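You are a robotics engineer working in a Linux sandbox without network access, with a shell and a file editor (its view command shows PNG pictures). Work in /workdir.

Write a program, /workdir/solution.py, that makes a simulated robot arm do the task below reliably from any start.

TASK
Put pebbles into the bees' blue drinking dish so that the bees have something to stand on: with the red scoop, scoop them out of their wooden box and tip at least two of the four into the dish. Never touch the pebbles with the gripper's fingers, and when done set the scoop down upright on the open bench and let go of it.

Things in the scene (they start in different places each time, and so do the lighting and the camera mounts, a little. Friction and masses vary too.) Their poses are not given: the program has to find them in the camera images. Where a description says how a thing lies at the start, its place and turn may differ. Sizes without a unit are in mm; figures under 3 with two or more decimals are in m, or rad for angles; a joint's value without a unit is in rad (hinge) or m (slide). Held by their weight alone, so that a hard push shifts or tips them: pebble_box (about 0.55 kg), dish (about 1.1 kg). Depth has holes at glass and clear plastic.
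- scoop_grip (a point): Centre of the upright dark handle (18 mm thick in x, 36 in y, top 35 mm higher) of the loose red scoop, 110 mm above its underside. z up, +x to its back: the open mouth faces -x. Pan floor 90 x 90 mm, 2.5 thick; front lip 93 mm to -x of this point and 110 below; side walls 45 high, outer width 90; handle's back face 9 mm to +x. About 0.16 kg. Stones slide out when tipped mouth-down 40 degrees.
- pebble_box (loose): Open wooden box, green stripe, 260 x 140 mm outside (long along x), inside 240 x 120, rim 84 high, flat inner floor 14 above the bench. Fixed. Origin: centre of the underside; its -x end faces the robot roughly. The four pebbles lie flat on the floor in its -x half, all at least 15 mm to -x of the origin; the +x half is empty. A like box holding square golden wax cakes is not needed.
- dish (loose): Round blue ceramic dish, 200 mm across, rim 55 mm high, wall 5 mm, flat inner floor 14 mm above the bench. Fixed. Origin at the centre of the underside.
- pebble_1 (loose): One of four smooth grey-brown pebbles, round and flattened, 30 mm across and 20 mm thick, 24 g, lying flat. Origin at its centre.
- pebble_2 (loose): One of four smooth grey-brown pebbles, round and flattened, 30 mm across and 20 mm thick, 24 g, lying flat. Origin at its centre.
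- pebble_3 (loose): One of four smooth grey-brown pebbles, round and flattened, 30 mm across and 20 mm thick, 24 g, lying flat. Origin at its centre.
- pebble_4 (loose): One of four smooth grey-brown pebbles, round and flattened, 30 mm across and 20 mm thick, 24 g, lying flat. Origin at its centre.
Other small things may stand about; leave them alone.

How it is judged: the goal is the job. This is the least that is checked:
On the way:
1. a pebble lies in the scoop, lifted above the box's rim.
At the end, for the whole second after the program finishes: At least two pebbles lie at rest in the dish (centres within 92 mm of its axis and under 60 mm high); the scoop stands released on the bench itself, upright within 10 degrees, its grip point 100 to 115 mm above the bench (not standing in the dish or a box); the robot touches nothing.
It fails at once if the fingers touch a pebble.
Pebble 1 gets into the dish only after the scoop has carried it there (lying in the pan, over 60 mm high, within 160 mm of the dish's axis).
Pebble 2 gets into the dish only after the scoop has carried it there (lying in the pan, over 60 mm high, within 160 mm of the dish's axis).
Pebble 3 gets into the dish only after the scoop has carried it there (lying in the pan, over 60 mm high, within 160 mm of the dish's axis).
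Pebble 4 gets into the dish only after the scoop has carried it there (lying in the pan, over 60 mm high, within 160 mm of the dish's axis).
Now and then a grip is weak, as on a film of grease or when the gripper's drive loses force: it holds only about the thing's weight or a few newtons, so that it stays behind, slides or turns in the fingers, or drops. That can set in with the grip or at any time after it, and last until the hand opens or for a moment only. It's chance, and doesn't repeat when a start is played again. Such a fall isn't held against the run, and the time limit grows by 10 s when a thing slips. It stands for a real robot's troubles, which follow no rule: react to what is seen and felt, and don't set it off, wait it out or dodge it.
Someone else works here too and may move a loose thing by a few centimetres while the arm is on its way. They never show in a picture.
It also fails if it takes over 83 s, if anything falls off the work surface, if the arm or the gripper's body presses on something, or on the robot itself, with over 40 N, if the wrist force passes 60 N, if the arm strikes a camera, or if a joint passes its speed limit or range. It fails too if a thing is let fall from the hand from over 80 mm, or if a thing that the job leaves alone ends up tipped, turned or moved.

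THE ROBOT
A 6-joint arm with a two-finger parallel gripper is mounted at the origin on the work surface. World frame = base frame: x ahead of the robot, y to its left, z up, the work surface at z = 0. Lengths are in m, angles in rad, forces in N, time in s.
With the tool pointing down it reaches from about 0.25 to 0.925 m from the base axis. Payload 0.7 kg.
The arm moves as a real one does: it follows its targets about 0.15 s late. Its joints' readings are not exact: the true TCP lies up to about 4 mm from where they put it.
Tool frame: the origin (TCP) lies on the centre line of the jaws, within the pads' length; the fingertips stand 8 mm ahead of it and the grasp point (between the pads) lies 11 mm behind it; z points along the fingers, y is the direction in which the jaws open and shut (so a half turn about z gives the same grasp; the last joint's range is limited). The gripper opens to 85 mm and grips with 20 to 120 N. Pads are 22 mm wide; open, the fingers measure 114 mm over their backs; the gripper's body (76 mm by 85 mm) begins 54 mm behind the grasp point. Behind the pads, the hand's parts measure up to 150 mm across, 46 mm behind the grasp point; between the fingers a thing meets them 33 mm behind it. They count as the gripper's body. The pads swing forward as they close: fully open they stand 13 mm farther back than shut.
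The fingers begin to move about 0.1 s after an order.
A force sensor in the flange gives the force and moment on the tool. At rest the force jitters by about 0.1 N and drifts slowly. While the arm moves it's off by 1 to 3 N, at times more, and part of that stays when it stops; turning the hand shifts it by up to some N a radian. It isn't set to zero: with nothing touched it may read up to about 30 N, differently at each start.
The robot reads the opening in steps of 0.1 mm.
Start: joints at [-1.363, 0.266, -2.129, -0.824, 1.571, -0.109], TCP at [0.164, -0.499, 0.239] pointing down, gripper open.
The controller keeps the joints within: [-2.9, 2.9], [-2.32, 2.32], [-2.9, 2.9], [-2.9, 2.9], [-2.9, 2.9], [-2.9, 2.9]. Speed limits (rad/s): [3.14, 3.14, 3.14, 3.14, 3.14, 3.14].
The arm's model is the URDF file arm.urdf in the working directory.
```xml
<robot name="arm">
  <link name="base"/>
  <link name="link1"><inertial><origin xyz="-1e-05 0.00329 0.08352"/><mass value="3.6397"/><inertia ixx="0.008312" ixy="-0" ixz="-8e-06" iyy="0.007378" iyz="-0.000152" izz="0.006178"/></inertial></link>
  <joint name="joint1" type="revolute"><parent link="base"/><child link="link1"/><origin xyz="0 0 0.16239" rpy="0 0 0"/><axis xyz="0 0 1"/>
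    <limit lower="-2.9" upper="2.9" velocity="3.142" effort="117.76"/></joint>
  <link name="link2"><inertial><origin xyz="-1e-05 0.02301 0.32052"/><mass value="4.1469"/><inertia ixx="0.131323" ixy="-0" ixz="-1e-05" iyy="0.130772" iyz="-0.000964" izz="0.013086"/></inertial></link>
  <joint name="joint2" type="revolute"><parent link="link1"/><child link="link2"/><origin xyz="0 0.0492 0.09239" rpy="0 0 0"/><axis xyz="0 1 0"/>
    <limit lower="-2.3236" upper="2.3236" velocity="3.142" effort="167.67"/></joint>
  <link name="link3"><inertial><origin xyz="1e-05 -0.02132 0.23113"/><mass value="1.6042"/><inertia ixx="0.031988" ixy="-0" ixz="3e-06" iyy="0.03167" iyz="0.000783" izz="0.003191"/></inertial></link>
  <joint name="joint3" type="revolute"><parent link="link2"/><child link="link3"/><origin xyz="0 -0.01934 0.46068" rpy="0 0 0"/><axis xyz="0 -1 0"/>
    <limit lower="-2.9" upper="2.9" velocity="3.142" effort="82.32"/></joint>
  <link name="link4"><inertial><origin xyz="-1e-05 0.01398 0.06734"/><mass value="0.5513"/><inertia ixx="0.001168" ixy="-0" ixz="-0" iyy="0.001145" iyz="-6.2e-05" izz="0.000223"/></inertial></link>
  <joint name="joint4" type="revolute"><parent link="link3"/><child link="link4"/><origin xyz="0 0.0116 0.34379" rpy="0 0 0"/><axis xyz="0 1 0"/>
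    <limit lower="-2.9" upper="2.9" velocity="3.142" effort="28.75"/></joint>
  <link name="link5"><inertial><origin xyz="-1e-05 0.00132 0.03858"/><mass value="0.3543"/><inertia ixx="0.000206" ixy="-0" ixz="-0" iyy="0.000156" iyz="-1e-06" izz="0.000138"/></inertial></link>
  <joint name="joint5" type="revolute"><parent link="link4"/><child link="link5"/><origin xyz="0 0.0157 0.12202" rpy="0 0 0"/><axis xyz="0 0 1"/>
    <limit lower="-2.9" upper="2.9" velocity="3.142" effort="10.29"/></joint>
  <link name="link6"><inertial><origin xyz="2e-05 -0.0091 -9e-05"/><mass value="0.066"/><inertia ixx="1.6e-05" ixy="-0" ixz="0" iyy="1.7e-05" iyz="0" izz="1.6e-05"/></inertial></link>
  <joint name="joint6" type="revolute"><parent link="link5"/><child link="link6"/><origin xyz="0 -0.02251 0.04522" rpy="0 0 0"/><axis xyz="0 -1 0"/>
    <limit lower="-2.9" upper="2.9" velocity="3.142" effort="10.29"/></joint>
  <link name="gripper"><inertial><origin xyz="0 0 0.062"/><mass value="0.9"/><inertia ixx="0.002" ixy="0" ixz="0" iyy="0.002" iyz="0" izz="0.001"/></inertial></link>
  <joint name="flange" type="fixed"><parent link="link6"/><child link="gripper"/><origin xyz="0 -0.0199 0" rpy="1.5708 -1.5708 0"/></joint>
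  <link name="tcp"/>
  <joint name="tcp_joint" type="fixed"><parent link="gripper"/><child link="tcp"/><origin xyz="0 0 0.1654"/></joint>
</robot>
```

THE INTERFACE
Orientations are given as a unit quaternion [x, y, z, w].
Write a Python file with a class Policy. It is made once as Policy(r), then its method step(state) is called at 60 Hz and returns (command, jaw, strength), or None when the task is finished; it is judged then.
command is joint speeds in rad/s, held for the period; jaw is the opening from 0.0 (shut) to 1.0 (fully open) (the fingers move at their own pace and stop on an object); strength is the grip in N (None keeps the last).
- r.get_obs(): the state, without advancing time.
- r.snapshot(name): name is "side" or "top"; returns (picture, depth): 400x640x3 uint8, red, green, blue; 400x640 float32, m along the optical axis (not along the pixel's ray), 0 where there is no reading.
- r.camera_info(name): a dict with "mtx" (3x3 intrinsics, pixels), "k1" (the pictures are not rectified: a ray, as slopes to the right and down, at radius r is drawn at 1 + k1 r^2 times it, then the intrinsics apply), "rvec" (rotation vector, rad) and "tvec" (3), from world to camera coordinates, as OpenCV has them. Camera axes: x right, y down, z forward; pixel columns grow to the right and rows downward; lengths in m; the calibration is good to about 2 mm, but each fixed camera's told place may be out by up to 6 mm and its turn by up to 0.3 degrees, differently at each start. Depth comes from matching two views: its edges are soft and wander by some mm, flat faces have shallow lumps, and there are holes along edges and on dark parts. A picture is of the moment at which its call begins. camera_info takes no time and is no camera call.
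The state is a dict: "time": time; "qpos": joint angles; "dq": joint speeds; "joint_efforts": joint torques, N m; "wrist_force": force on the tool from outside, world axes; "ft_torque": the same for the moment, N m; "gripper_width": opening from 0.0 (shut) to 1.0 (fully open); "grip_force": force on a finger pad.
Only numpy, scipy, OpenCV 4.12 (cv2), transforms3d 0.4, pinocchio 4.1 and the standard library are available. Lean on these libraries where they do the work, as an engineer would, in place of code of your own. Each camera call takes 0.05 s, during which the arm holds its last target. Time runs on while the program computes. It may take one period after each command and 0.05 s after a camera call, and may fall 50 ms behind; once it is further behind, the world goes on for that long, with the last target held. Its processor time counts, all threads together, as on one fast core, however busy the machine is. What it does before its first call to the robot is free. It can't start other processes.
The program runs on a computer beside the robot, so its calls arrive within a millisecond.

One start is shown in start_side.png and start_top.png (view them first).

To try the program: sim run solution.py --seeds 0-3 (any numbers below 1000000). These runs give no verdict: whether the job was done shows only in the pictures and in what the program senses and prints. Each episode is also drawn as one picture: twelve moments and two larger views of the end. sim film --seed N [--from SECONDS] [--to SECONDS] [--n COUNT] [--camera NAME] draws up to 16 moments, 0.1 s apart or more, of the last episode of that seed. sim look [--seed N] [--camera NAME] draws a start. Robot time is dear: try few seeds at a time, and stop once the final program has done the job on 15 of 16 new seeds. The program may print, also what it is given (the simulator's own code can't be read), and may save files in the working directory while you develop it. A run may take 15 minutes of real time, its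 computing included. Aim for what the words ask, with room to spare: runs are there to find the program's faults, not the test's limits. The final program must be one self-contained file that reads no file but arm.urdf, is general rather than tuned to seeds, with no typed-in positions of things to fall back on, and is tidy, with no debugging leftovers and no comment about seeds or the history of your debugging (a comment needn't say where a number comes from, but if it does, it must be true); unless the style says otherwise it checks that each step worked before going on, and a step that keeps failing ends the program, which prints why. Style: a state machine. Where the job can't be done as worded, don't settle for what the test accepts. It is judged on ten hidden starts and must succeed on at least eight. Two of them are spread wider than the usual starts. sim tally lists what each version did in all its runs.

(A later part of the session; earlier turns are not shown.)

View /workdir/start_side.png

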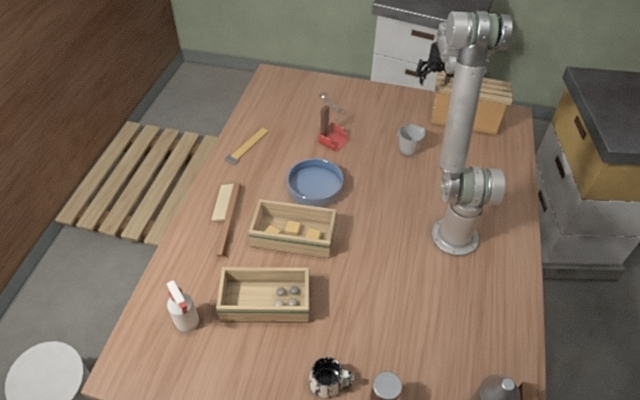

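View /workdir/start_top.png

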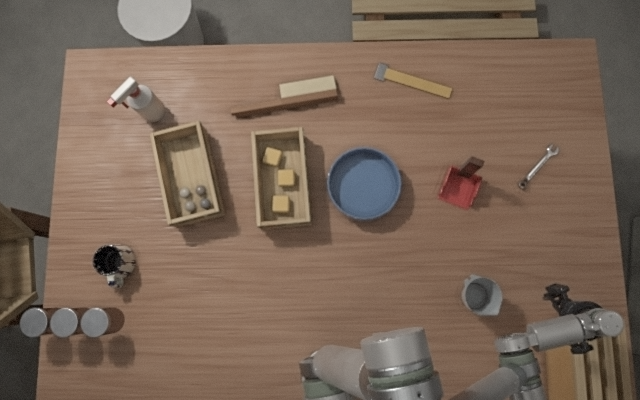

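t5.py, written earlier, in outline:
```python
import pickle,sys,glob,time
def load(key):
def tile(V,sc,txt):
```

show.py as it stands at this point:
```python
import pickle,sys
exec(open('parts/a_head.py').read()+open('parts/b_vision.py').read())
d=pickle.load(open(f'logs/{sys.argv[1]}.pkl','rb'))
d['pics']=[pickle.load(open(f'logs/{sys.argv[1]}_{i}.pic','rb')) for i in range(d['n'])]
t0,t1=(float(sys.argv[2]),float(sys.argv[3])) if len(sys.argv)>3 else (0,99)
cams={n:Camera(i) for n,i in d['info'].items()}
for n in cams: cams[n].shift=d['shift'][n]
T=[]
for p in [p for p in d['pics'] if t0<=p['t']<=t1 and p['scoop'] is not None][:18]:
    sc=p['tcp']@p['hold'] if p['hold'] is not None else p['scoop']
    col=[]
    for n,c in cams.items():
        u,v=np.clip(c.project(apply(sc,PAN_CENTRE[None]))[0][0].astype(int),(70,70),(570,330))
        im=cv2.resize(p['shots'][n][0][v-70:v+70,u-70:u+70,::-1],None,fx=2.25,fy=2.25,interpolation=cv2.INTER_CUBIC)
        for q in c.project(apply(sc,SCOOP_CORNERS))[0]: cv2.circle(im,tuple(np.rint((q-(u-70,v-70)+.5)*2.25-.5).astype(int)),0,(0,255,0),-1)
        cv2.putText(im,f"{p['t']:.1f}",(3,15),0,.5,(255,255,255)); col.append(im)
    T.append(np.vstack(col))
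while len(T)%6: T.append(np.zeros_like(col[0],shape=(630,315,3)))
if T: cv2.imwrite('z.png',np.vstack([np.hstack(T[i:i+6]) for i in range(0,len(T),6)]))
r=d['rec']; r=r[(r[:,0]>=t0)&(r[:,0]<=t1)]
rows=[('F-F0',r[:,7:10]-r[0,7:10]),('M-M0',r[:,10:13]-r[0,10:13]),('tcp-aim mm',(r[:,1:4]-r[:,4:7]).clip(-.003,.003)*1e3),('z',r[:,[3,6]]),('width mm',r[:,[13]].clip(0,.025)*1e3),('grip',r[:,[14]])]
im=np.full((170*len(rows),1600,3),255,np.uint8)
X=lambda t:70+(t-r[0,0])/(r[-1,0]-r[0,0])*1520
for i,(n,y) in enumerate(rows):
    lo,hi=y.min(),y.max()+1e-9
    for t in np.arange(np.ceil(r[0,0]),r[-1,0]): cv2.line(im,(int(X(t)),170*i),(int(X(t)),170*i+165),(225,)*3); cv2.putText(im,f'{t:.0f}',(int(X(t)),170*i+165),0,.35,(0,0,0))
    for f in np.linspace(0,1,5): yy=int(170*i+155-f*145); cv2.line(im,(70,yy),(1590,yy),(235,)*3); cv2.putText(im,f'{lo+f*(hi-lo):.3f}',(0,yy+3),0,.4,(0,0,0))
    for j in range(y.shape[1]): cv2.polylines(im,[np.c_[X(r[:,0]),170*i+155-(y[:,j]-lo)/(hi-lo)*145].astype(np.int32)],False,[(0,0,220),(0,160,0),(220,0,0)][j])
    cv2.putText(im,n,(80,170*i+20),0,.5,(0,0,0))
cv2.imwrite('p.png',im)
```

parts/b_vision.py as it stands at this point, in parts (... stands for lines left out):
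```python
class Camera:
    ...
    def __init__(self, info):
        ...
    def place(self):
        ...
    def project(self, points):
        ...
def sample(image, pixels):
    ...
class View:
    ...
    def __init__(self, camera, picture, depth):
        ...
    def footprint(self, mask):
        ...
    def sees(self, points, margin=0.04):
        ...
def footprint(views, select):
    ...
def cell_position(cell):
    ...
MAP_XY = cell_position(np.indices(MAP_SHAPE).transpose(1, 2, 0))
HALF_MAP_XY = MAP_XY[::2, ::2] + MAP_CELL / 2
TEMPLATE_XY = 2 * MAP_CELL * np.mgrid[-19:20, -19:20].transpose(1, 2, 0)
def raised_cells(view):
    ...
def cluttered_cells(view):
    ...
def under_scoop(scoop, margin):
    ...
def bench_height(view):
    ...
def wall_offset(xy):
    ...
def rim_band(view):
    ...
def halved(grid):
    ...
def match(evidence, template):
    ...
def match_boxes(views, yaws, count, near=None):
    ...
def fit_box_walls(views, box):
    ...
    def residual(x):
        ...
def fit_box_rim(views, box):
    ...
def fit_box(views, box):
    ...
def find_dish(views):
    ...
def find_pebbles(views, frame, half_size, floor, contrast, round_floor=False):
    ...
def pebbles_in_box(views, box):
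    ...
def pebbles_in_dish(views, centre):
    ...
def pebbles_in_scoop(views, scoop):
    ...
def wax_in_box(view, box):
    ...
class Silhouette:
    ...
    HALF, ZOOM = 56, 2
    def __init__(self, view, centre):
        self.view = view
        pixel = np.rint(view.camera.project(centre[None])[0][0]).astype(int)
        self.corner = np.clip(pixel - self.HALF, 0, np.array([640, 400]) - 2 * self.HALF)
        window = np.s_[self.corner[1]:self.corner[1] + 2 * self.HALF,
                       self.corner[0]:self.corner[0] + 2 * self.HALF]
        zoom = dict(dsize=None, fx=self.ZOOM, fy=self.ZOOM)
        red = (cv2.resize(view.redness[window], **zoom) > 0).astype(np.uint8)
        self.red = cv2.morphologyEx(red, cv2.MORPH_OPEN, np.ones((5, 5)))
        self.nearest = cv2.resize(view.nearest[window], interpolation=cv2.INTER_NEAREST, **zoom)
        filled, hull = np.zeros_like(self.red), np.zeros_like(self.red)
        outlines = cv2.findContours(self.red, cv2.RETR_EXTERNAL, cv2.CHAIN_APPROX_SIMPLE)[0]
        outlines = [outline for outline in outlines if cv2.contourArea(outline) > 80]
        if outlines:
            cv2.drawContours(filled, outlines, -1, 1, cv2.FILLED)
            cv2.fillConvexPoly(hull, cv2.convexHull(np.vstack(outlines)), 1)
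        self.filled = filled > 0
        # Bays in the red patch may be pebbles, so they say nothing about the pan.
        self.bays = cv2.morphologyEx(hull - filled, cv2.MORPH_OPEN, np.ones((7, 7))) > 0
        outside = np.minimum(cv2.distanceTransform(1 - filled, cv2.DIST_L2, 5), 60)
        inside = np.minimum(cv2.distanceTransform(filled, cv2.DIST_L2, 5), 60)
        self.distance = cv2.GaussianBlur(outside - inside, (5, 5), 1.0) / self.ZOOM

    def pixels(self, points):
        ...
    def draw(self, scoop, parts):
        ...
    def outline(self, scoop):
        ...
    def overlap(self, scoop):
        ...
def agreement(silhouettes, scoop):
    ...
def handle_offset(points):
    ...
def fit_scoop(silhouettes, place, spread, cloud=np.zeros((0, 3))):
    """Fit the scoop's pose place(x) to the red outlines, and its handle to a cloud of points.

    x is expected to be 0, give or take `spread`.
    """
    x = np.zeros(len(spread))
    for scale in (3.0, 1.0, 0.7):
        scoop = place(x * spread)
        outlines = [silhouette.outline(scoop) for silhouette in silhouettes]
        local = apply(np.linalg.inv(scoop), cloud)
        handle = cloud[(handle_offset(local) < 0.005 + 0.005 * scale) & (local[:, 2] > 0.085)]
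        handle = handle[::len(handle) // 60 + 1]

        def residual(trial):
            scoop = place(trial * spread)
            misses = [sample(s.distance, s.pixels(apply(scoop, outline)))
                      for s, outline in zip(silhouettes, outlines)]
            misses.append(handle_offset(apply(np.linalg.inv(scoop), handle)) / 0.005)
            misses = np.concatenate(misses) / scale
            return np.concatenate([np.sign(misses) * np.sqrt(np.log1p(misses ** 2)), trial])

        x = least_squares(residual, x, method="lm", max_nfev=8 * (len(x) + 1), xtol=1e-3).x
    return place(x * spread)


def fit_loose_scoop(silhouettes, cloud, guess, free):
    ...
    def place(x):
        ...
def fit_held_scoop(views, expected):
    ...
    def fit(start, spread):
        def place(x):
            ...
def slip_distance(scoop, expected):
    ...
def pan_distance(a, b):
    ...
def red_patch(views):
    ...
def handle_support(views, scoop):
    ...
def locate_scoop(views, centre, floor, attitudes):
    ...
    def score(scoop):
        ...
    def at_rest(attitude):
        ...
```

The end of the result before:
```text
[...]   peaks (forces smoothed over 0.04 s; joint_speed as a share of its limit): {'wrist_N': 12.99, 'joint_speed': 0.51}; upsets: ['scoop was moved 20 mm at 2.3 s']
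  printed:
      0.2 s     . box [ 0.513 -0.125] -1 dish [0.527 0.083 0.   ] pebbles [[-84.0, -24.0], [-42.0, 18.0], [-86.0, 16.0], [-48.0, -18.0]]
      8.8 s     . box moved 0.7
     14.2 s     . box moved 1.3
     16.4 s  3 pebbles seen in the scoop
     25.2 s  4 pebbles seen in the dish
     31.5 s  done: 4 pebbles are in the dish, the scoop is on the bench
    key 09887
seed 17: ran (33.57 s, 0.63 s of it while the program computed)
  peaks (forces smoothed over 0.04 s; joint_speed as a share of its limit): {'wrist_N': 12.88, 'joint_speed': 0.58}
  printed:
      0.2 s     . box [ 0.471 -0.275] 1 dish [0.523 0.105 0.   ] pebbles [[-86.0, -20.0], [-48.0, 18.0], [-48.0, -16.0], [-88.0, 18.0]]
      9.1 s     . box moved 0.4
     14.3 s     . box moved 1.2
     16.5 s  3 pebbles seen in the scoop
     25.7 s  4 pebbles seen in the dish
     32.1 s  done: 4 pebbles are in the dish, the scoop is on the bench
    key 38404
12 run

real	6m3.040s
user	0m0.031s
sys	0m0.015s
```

```bash
cd /workdir; awk '/^seed (7|10|14|15):/{p=1} /key/{p=0} p' run1.txt | cut -c1-130 | grep '\. \(hold\|scoop\)\|failed\|^seed'; cat > t7.py <<'E'
from t5 import *
T=[]
for key,ts in (('98598',(0,5)),('31547',(0,4.5)),('37271',(16,18.5)),('07811',(24,25.5))):
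  for p,V in load(key):
    if ts[0]<p['t']<ts[1]:
        if p['gripped'] is None:
            sc,s=locate_scoop(V,red_patch(V),0,[pose(yaw=y) for y in np.radians(np.arange(0,360,20))] if p['scoop'] is None else [pose(yaw=y)@p['scoop'] for y in (-.43,0,.43)]); e=sc if p['scoop'] is None else p['scoop']
        else:
            e=p['tcp']@p['hold']; sc,s=fit_held_scoop(V,e)
        S=[Silhouette(v,apply(e,PAN_CENTRE)) for v in V];col=[]
        for x in S:
            im=cv2.resize(x.view.rgb[x.corner[1]:x.corner[1]+112,x.corner[0]:x.corner[0]+112,::-1].astype(np.uint8),None,fx=4,fy=4,interpolation=cv2.INTER_CUBIC)
            cv2.drawContours(im,[c*2 for c in cv2.findContours(x.filled.astype(np.uint8),0,1)[0]],-1,(255,255,255))
            for ff,c in((e,(255,0,0)),(sc,(0,255,0))):
              for q in x.pixels(apply(ff,x.outline(ff))): cv2.circle(im,tuple(np.rint((q+.5)*2-.5).astype(int)),1,c,-1)
            im=im[70:380,70:380].copy(); cv2.putText(im,f"{key} {p['t']:.1f} {s:.2f}",(3,15),0,.5,(255,255,255)); col.append(im)
        T.append(np.vstack(col))
sheet(T)
E
python t7.py
```

View /workdir/z.png

```text
seed 7: ran (14.96 s, 1.96 s of it while the program computed)
      0.2 s     . scoop [ 0.5354 -0.3411  0.    ] 9.1 tilt 0.0 score 0.88
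      2.4 s     . scoop [ 0.5358 -0.3417  0.    ] 6.6 tilt 0.0 score 0.82
      4.0 s     . scoop [ 0.5363 -0.3483  0.    ] 8.2 tilt 0.0 score 0.88
      4.0 s  grasp failed: the scoop has been moved
      5.6 s     . scoop [ 0.5365 -0.3449  0.    ] 1.6 tilt 0.0 score 0.85
      7.2 s     . scoop [ 0.5371 -0.3523  0.    ] 3.9 tilt 0.0 score 0.87
      7.2 s  grasp failed: the scoop has been moved
      8.7 s     . scoop [ 0.5367 -0.3451  0.    ] 1.9 tilt 0.0 score 0.83
     10.3 s     . scoop [ 0.5388 -0.3582  0.    ] -1.6 tilt 0.0 score 0.84
     10.3 s  grasp failed: the scoop has been moved
     12.0 s     . scoop [ 0.5354 -0.3411  0.    ] 8.0 tilt 0.0 score 0.88
     13.5 s     . scoop [ 0.5369 -0.3517  0.    ] 5.5 tilt 0.0 score 0.88
     13.5 s  grasp failed: the scoop has been moved
seed 10: ran (49.7 s, 2.33 s of it while the program computed)
      0.1 s     . scoop [ 0.5732 -0.3217  0.    ] 15.7 tilt 0.0 score 0.80
      2.6 s     . scoop [ 0.5759 -0.3217  0.    ] 18.5 tilt 0.0 score 0.81
      4.2 s     . scoop [ 0.578  -0.3282  0.    ] 12.7 tilt 0.0 score 0.88
      6.2 s     . hold [-2.4  9.5 -0.7] turn 0.1 score 0.93 w 0.0177 g 28
      9.1 s     . hold [ 1.  -4.5  4.4] turn 0.2 score 0.93 w 0.0177 g 28
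     16.3 s     . hold [ 1.8 -4.4  2.8] turn 0.0 score 0.78 w 0.0171 g 80
     17.9 s     . hold [  5.3  -6.5 -10. ] turn 2.0 score 0.77 w 0.0171 g 79
     17.9 s  pour failed: the scoop has slipped in the fingers
     25.9 s     . scoop [0.3958 0.221  0.    ] 14.4 tilt 0.0 score 0.83
     29.1 s     . scoop [0.3947 0.2209 0.    ] 13.9 tilt 0.0 score 0.62
     30.7 s     . scoop [0.3948 0.2213 0.    ] 14.1 tilt 0.0 score 0.67
     33.0 s     . hold [-2.   2.   1.9] turn 0.0 score 0.64 w 0.0171 g 78
     34.6 s     . hold [-2.3  1.8 -2.1] turn 0.3 score 0.87 w 0.0171 g 78
     42.0 s     . hold [-0.5 -0.2 -0.3] turn 0.2 score 0.95 w 0.0171 g 79
     48.2 s     . scoop [0.3893 0.2164 0.    ] 15.9 tilt 0.0 score 0.94
seed 14: ran (35.6 s, 2.15 s of it while the program computed)
      0.2 s     . scoop [ 0.4834 -0.3562  0.    ] 2.3 tilt 0.0 score 0.87
      2.7 s     . scoop [ 0.4844 -0.3589  0.    ] -1.9 tilt 0.0 score 0.87
      4.2 s     . scoop [ 0.4859 -0.367   0.    ] -1.9 tilt 0.0 score 0.86
      4.2 s  grasp failed: the scoop has been moved
      5.8 s     . scoop [ 0.4834 -0.3571  0.    ] -0.2 tilt 0.0 score 0.90
      7.3 s     . scoop [ 0.4832 -0.356   0.    ] 2.7 tilt 0.0 score 0.87
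      9.6 s     . hold [-3.5 -0.4  0.6] turn 0.3 score 0.88 w 0.0171 g 77
     12.2 s     . hold [ 0.5 -1.5  4.9] turn 0.0 score 0.86 w 0.0171 g 77
     18.7 s     . hold [ 3.6 -7.1 -5.4] turn 2.7 score 0.71 w 0.0171 g 80
     20.4 s     . hold [ 1.6 -4.3 -8.6] turn 0.1 score 0.88 w 0.0171 g 80
     27.6 s     . hold [ 2.8 -4.7 -6.1] turn 0.3 score 0.91 w 0.0171 g 80
     34.0 s     . scoop [0.3342 0.2016 0.    ] 17.3 tilt 0.0 score 0.94
seed 15: ran (33.67 s, 1.13 s of it while the program computed)
      0.1 s     . scoop [ 0.5745 -0.2442  0.    ] 19.5 tilt 0.0 score 0.87
      2.2 s     . scoop [ 0.5743 -0.2447  0.    ] 19.5 tilt 0.0 score 0.84
      3.8 s     . scoop [ 0.5718 -0.2382  0.    ] 21.4 tilt 0.0 score 0.84
      6.1 s     . hold [-3.3  0.   1.3] turn 0.1 score 0.84 w 0.0171 g 78
      8.5 s     . hold [-2.6 -4.2  0.8] turn 0.5 score 0.77 w 0.0171 g 78
     15.7 s     . hold [-0.4 -7.2  0.8] turn 0.0 score 0.52 w 0.0171 g 78
     17.6 s     . hold [-0.6 -6.2 -3.5] turn 0.2 score 0.82 w 0.0171 g 78
     25.1 s     . hold [ -2.  -10.1  -7.2] turn 0.4 score 0.88 w 0.0171 g 80
     25.1 s  count failed: the scoop has slipped in the fingers
     32.2 s     . scoop [ 0.3975 -0.2505  0.    ] -17.7 tilt 0.0 score 0.93
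```

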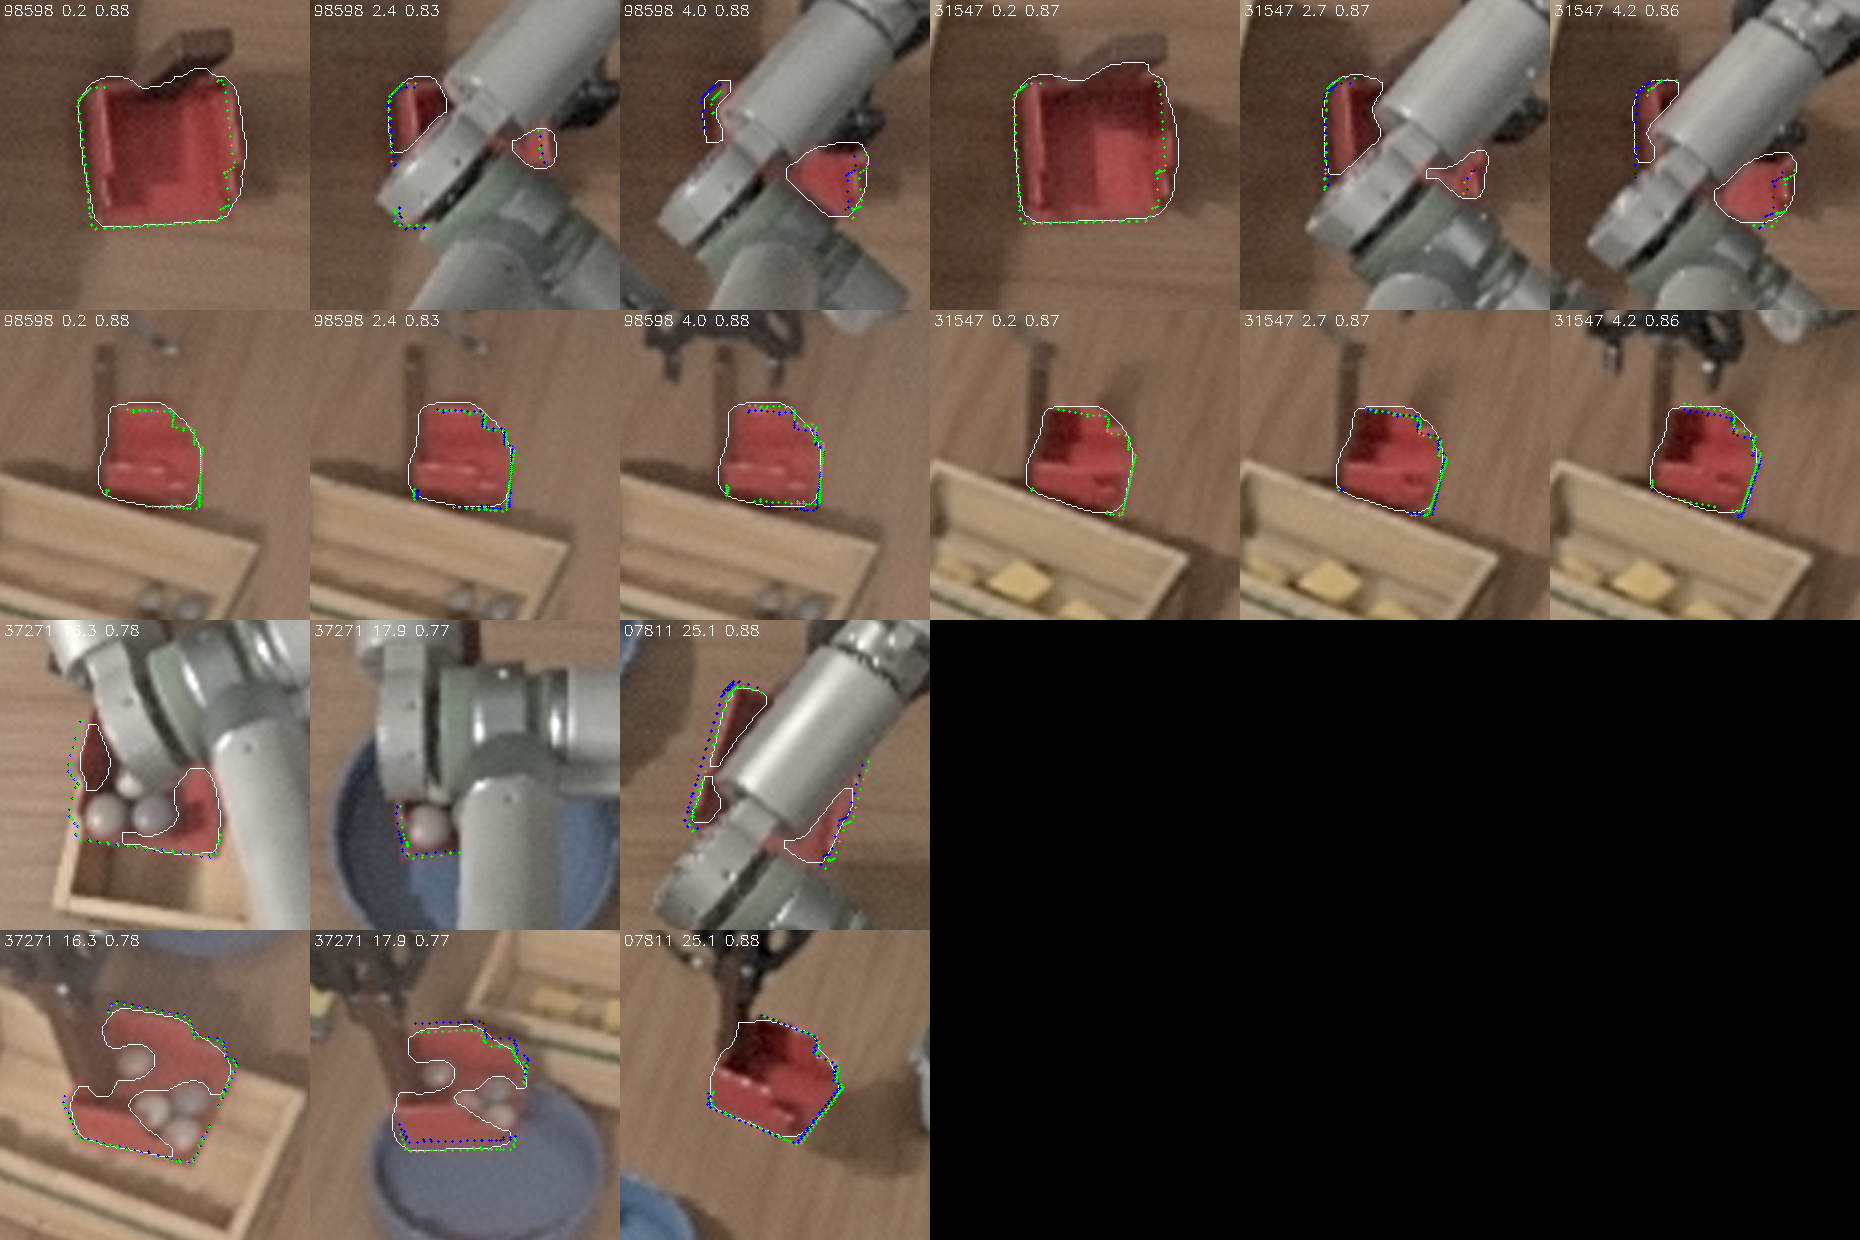

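```bash
cd /workdir; cat > t8.py <<'E'
from t5 import *
import re
from multiprocessing import Pool
def one(key):
    out=[];first=None;L=[];H=[];base=None
    for p,V in load(key):
        if p['gripped'] is None:
            if H or p['t']>14: continue
            sc,s=locate_scoop(V,red_patch(V),0,[pose(yaw=y) for y in np.radians(np.arange(0,360,20))] if first is None else [pose(yaw=y)@first for y in (-.43,0,.43)])
            if first is None: first=sc
            L.append(f"{(sc-first)[0,3]*1e3:.0f},{(sc-first)[1,3]*1e3:.0f},{np.degrees(yaw_of(sc)-yaw_of(first)):.0f}d({s:.2f})")
        else:
            if base is None: base=p['gripped']
            e=p['tcp']@base
            if e[2,3]<.06 or p['t']>29: continue
            sc,s=fit_held_scoop(V,e);D=np.linalg.inv(e)@sc;x=(apply(D,PAN_CENTRE)-PAN_CENTRE)*1e3
            if not H: base=np.linalg.inv(p['tcp'])@pinned(e,PAN_CENTRE,apply(sc,PAN_CENTRE))
            H.append(f"{x[0]:.0f},{x[1]:.0f},{x[2]:.0f},{np.degrees(D[2,1]):.0f}d({s:.2f})n{len(pebbles_in_scoop(V,sc))}")
    return key+' '+' '.join(L[:5])+'\n      | '+' '.join(H)
with Pool(4) as P: print('\n'.join(P.map(one,sorted(k[5:-4] for k in glob.glob('logs/*.pkl')))))
E
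python - <<'E'
s=open('parts/b_vision.py').read()
s=s.replace('''        red = (cv2.resize(view.redness[window], **zoom) > 0).astype(np.uint8)
        self.red = cv2.morphologyEx(red, cv2.MORPH_OPEN, np.ones((5, 5)))
''','''        # Colours are blurred, so the border lies half-way between the red and what is beside it.
        redness = view.redness[window]
        peak, trough = cv2.dilate(redness, np.ones((7, 7))), cv2.erode(redness, np.ones((7, 7)))
        level = (peak + np.minimum(trough, -10)) / 2
        red = cv2.resize(np.minimum(redness - level, peak - 4), **zoom) > 0
        self.red = cv2.morphologyEx(red.astype(np.uint8), cv2.MORPH_OPEN, np.ones((3, 3)))
''')
s=s.replace("(3.0, 1.0, 0.7)","(3.0, 1.5, 1.2)")
open('parts/b_vision.py','w').write(s)
E
OMP_NUM_THREADS=1 python t8.py; python t7.py; cp z.png z1.png; python show.py 10758 12 18; cp p.png p1.png;  python show.py 37271 4 16
```

View /workdir/z1.png

View /workdir/p1.png

View /workdir/p.png

```text
07353 0,0,0d(0.89) -0,1,-1d(0.89) 0,-0,-2d(0.88)
      | -1,-1,1,0d(0.93)n0 3,-3,-1,-0d(0.90)n0 2,-3,-3,0d(0.91)n3 -1,1,-1,0d(0.82)n3 -0,2,-0,0d(0.92)n0
07811 0,0,0d(0.88) 1,1,2d(0.87) -1,3,1d(0.84)
      | -2,-3,-0,0d(0.87)n1 -0,-3,1,-0d(0.80)n0 0,-4,-0,-0d(0.63)n4 -2,-1,0,0d(0.84)n4 -2,-5,-1,0d(0.90)n0
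09887 0,0,0d(0.89) 20,-3,-1d(0.85) 20,-2,0d(0.88)
      | -1,0,-0,0d(0.90)n0 0,-0,-0,-0d(0.90)n0 -0,-0,-0,-0d(0.85)n3 1,-0,-1,-0d(0.86)n2 -1,1,1,0d(0.93)n0
10758 0,0,0d(0.92) 1,2,1d(0.92) -19,-9,0d(0.92) -18,-10,-0d(0.89) -18,-9,1d(0.92)
      | 4,1,-1,-0d(0.87)n0 1,2,1,0d(0.87)n0 2,-0,1,0d(0.85)n3 -1,1,-3,0d(0.85)n4 1,-1,-0,-0d(0.87)n0
11273 0,0,0d(0.91) -0,2,1d(0.91) -0,1,1d(0.90)
      | -2,0,-0,0d(0.92)n2 1,-1,-0,0d(0.91)n0 -0,-1,0,-0d(0.88)n3 2,-0,-0,0d(0.83)n3 2,-1,0,-0d(0.90)n0
18871 0,0,0d(0.90) -0,-1,1d(0.85) -1,-0,1d(0.87)
      | 0,0,0,-0d(0.88)n0 -0,4,0,0d(0.82)n0 1,-2,-2,-0d(0.89)n2 -2,-1,-2,0d(0.88)n3 1,-3,-2,-0d(0.86)n0
30819 0,0,0d(0.94) -0,0,1d(0.91) 9,8,-3d(0.89) 9,13,0d(0.93) 9,12,-0d(0.90)
      | -4,3,1,-0d(0.90)n0 -1,-3,-0,-0d(0.90)n1 -2,-1,-1,0d(0.82)n4 3,-2,0,-0d(0.92)n4 -1,0,-0,0d(0.91)n0
31547 0,0,0d(0.93) -0,0,-0d(0.90) 0,1,1d(0.89) -0,0,-0d(0.91) 0,1,1d(0.90)
      | -1,-3,1,0d(0.92)n0 0,1,3,0d(0.86)n0 -1,0,-2,0d(0.84)n4 1,-0,-3,0d(0.86)n3 2,-0,-0,0d(0.94)n0
35449 0,0,0d(0.91) -17,-28,-0d(0.92) -17,-25,1d(0.93)
      | -0,-0,0,0d(0.93)n0 3,-1,-0,-0d(0.90)n0 2,-1,1,-0d(0.79)n2 1,-1,0,-0d(0.87)n2 1,-1,0,0d(0.91)n0
37271 0,0,0d(0.80) 1,-0,0d(0.79) 3,-3,-4d(0.82)
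      | -0,8,-0,1d(0.90)n0 -1,-3,3,0d(0.92)n0 -0,-4,-2,-0d(0.87)n4 -3,1,-0,0d(0.77)n3
38404 0,0,0d(0.94) -1,-0,-1d(0.95) -1,1,-0d(0.93)
      | -2,1,-0,0d(0.93)n0 -1,-1,0,-0d(0.92)n0 -2,1,1,0d(0.89)n3 -1,0,-1,-0d(0.90)n2 -0,2,0,0d(0.94)n0
98598 0,0,0d(0.94) 0,1,-0d(0.87) 2,-1,-3d(0.90) -1,-1,-4d(0.88) 1,1,-1d(0.89)
      |
```

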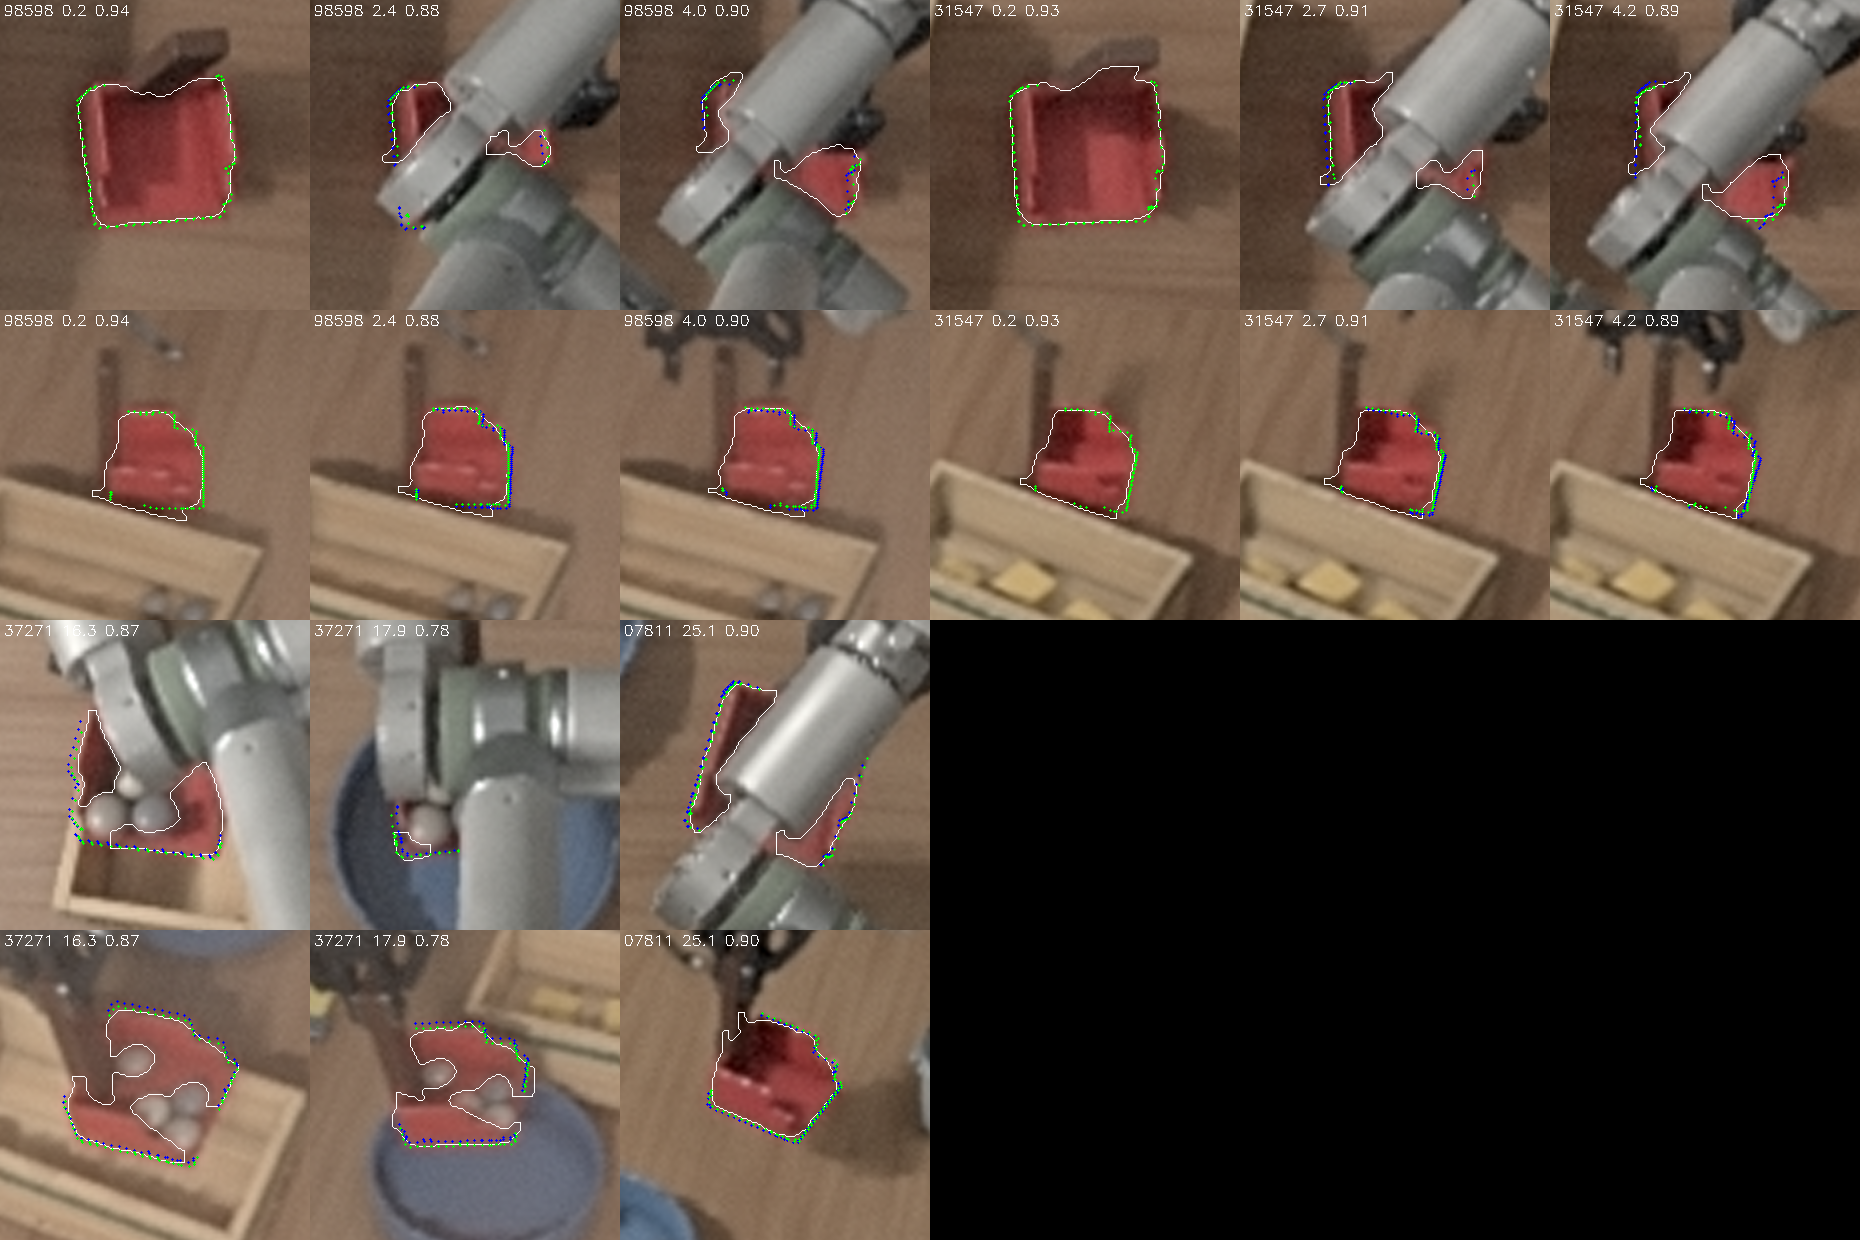

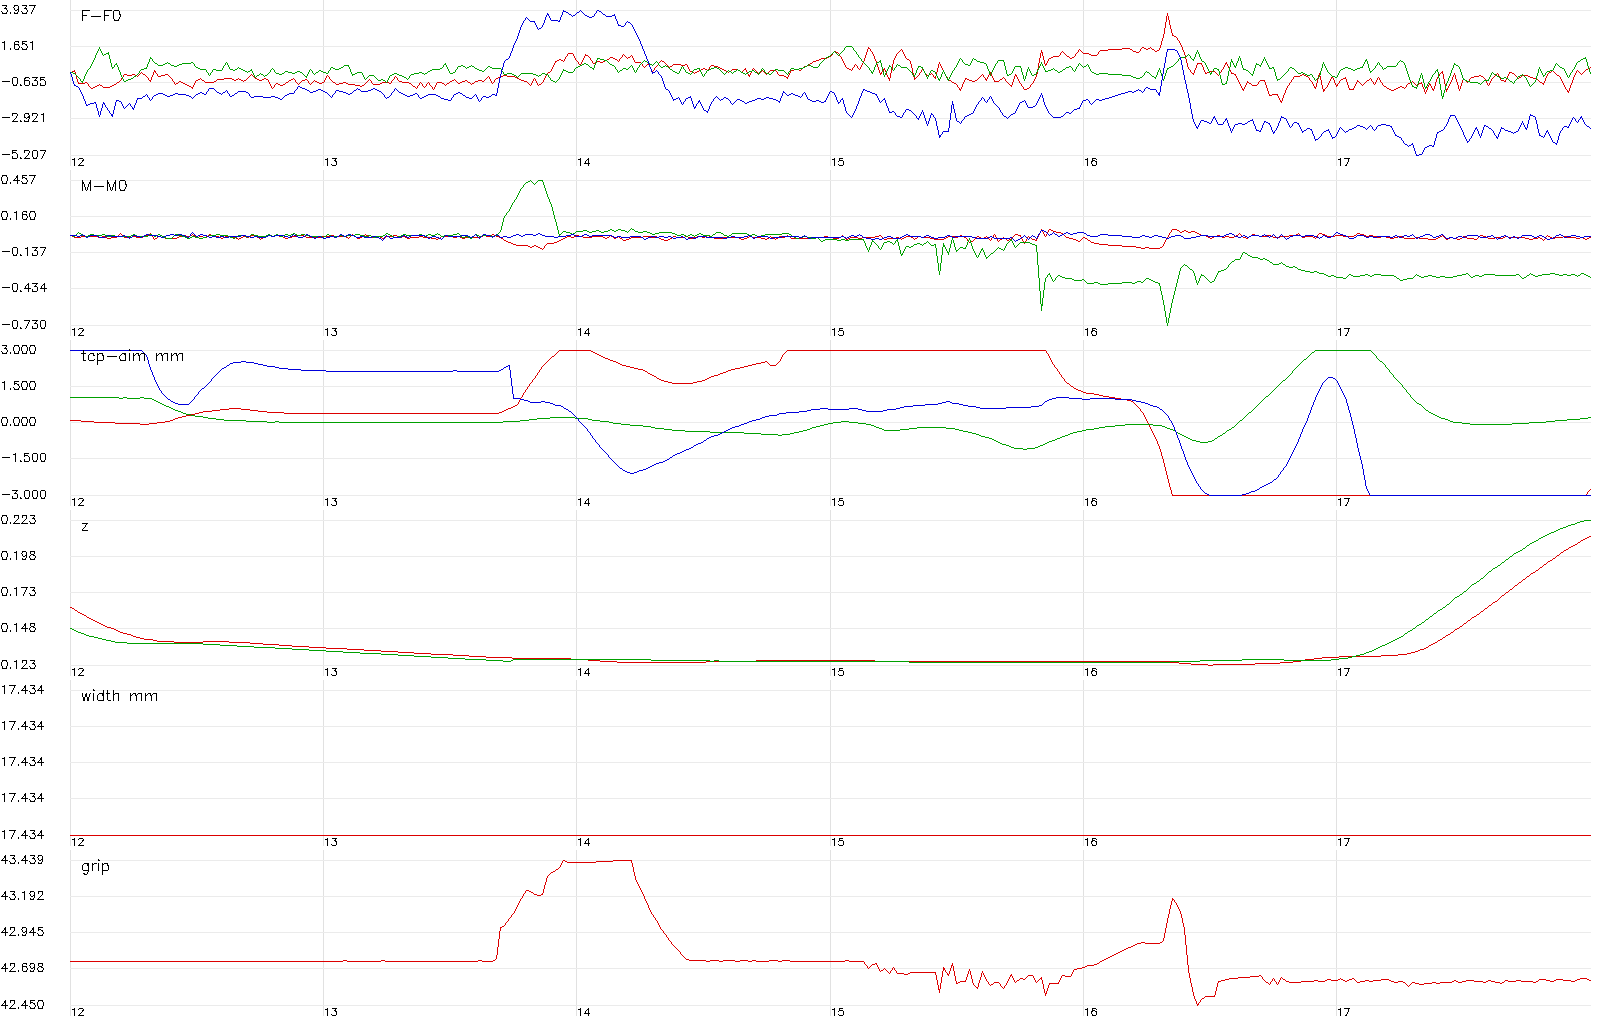

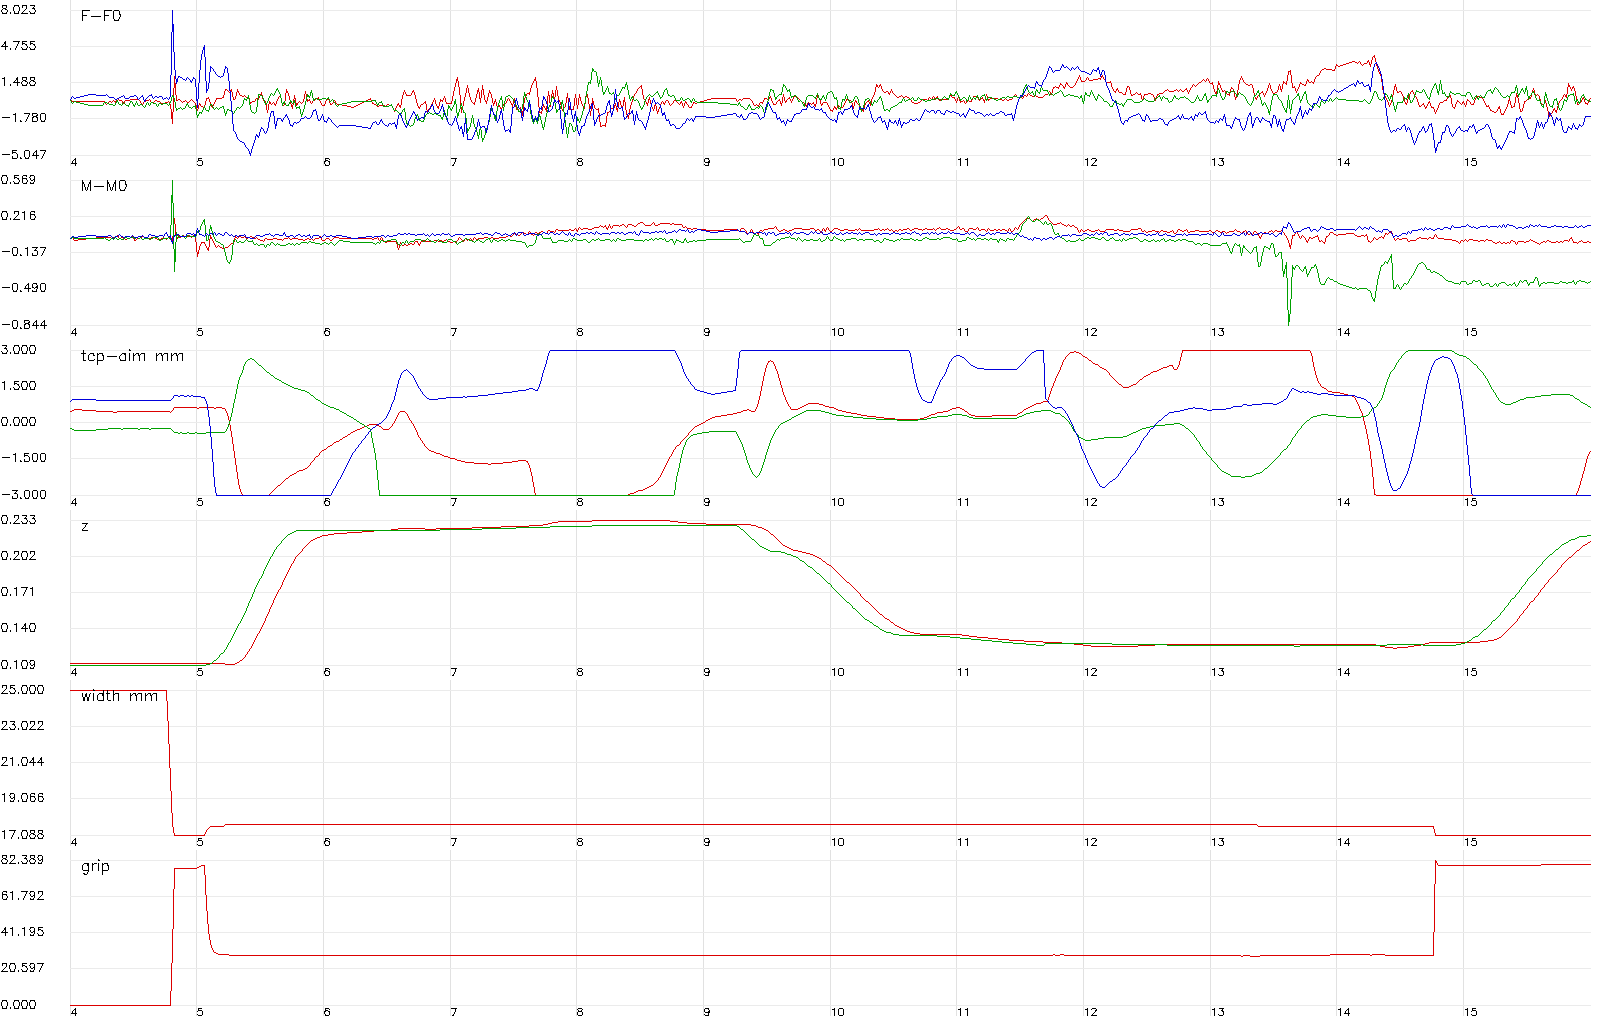

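```bash
cd /workdir; python - <<'E'
import pickle,glob,numpy as np
for f in sorted(glob.glob('logs/*.pkl')):
    d=pickle.load(open(f,'rb'));r=d['rec'];L={t:x for x,t in d['lines'][::-1]}
    if 'sweep' not in L: continue
    m=(r[:,0]>=L['sweep'])&(r[:,0]<L['lift']);s=r[m];f0=r[np.argmax(m)-40,9]
    held=(r[:,13]<.02)&(r[:,13]>.01); held&=np.roll(held,8)&np.roll(held,-8); w=held&(r[:,14]<65)
    print(f,'sink %.2f'%((s[0,3]-s[:,3].min())*1e3),'sink(creep) %.2f'%((s[0,3]-s[:60,3].min())*1e3),'Fz max %.1f  stroke %.1f'%(s[:,9].max()-f0,np.mean(s[80:120,9])-f0),'grip min %.0f'%r[held,14].min(), r[w,0][[0,-1]] if w.any() else '')
E
sim tally
```

```text
logs/07353.pkl sink 0.66 sink(creep) 0.12 Fz max 14.9  stroke 8.7 grip min 78 
logs/07811.pkl sink 0.34 sink(creep) 0.08 Fz max 15.2  stroke 8.8 grip min 78 
logs/09887.pkl sink 0.53 sink(creep) 0.11 Fz max 14.8  stroke 8.5 grip min 78 
logs/10758.pkl sink 3.13 sink(creep) 3.13 Fz max 5.4  stroke -1.0 grip min 42 [ 7.9167 31.275 ]
logs/11273.pkl sink 0.44 sink(creep) 0.07 Fz max 14.5  stroke 8.9 grip min 78 
logs/18871.pkl sink 0.53 sink(creep) 0.10 Fz max 15.8  stroke 9.0 grip min 78 
logs/30819.pkl sink 0.81 sink(creep) 0.45 Fz max 14.5  stroke 8.5 grip min 77 
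logs/31547.pkl sink 0.79 sink(creep) 0.35 Fz max 13.9  stroke 9.1 grip min 15 [13.8333 13.9167]
logs/35449.pkl sink 0.58 sink(creep) 0.11 Fz max 14.4  stroke 8.7 grip min 78 
logs/37271.pkl sink 3.81 sink(creep) 3.81 Fz max 4.4  stroke -0.7 grip min 28 [ 5.075  14.7667]
logs/38404.pkl sink 0.58 sink(creep) 0.13 Fz max 14.8  stroke 8.8 grip min 78 
version 1, grab.py: 1 runs, on seeds 0; peak wrist force 0 N, highest fall 0 mm, largest shift of a thing to be left alone 0 mm
version 2, grab.py: 15 runs, on seeds 1-15; peak wrist force 0 N, highest fall 0 mm, largest shift of a thing to be left alone 0 mm
version 3, dev.py: 1 runs, on seeds 0; peak wrist force 13 N, highest fall 16 mm, largest shift of a thing to be left alone 21 mm
version 4, dev.py: 4 runs, on seeds 1-4; peak wrist force 12 N, highest fall 25 mm, largest shift of a thing to be left alone 28 mm
version 5, dev.py: 4 runs, on seeds 3-6; peak wrist force 13 N, highest fall 28 mm, largest shift of a thing to be left alone 20 mm
version 6, dev.py: 12 runs, on seeds 5,7-17; peak wrist force 13 N, highest fall 30 mm, largest shift of a thing to be left alone 12 mm
The program as it stands hasn't run.
```

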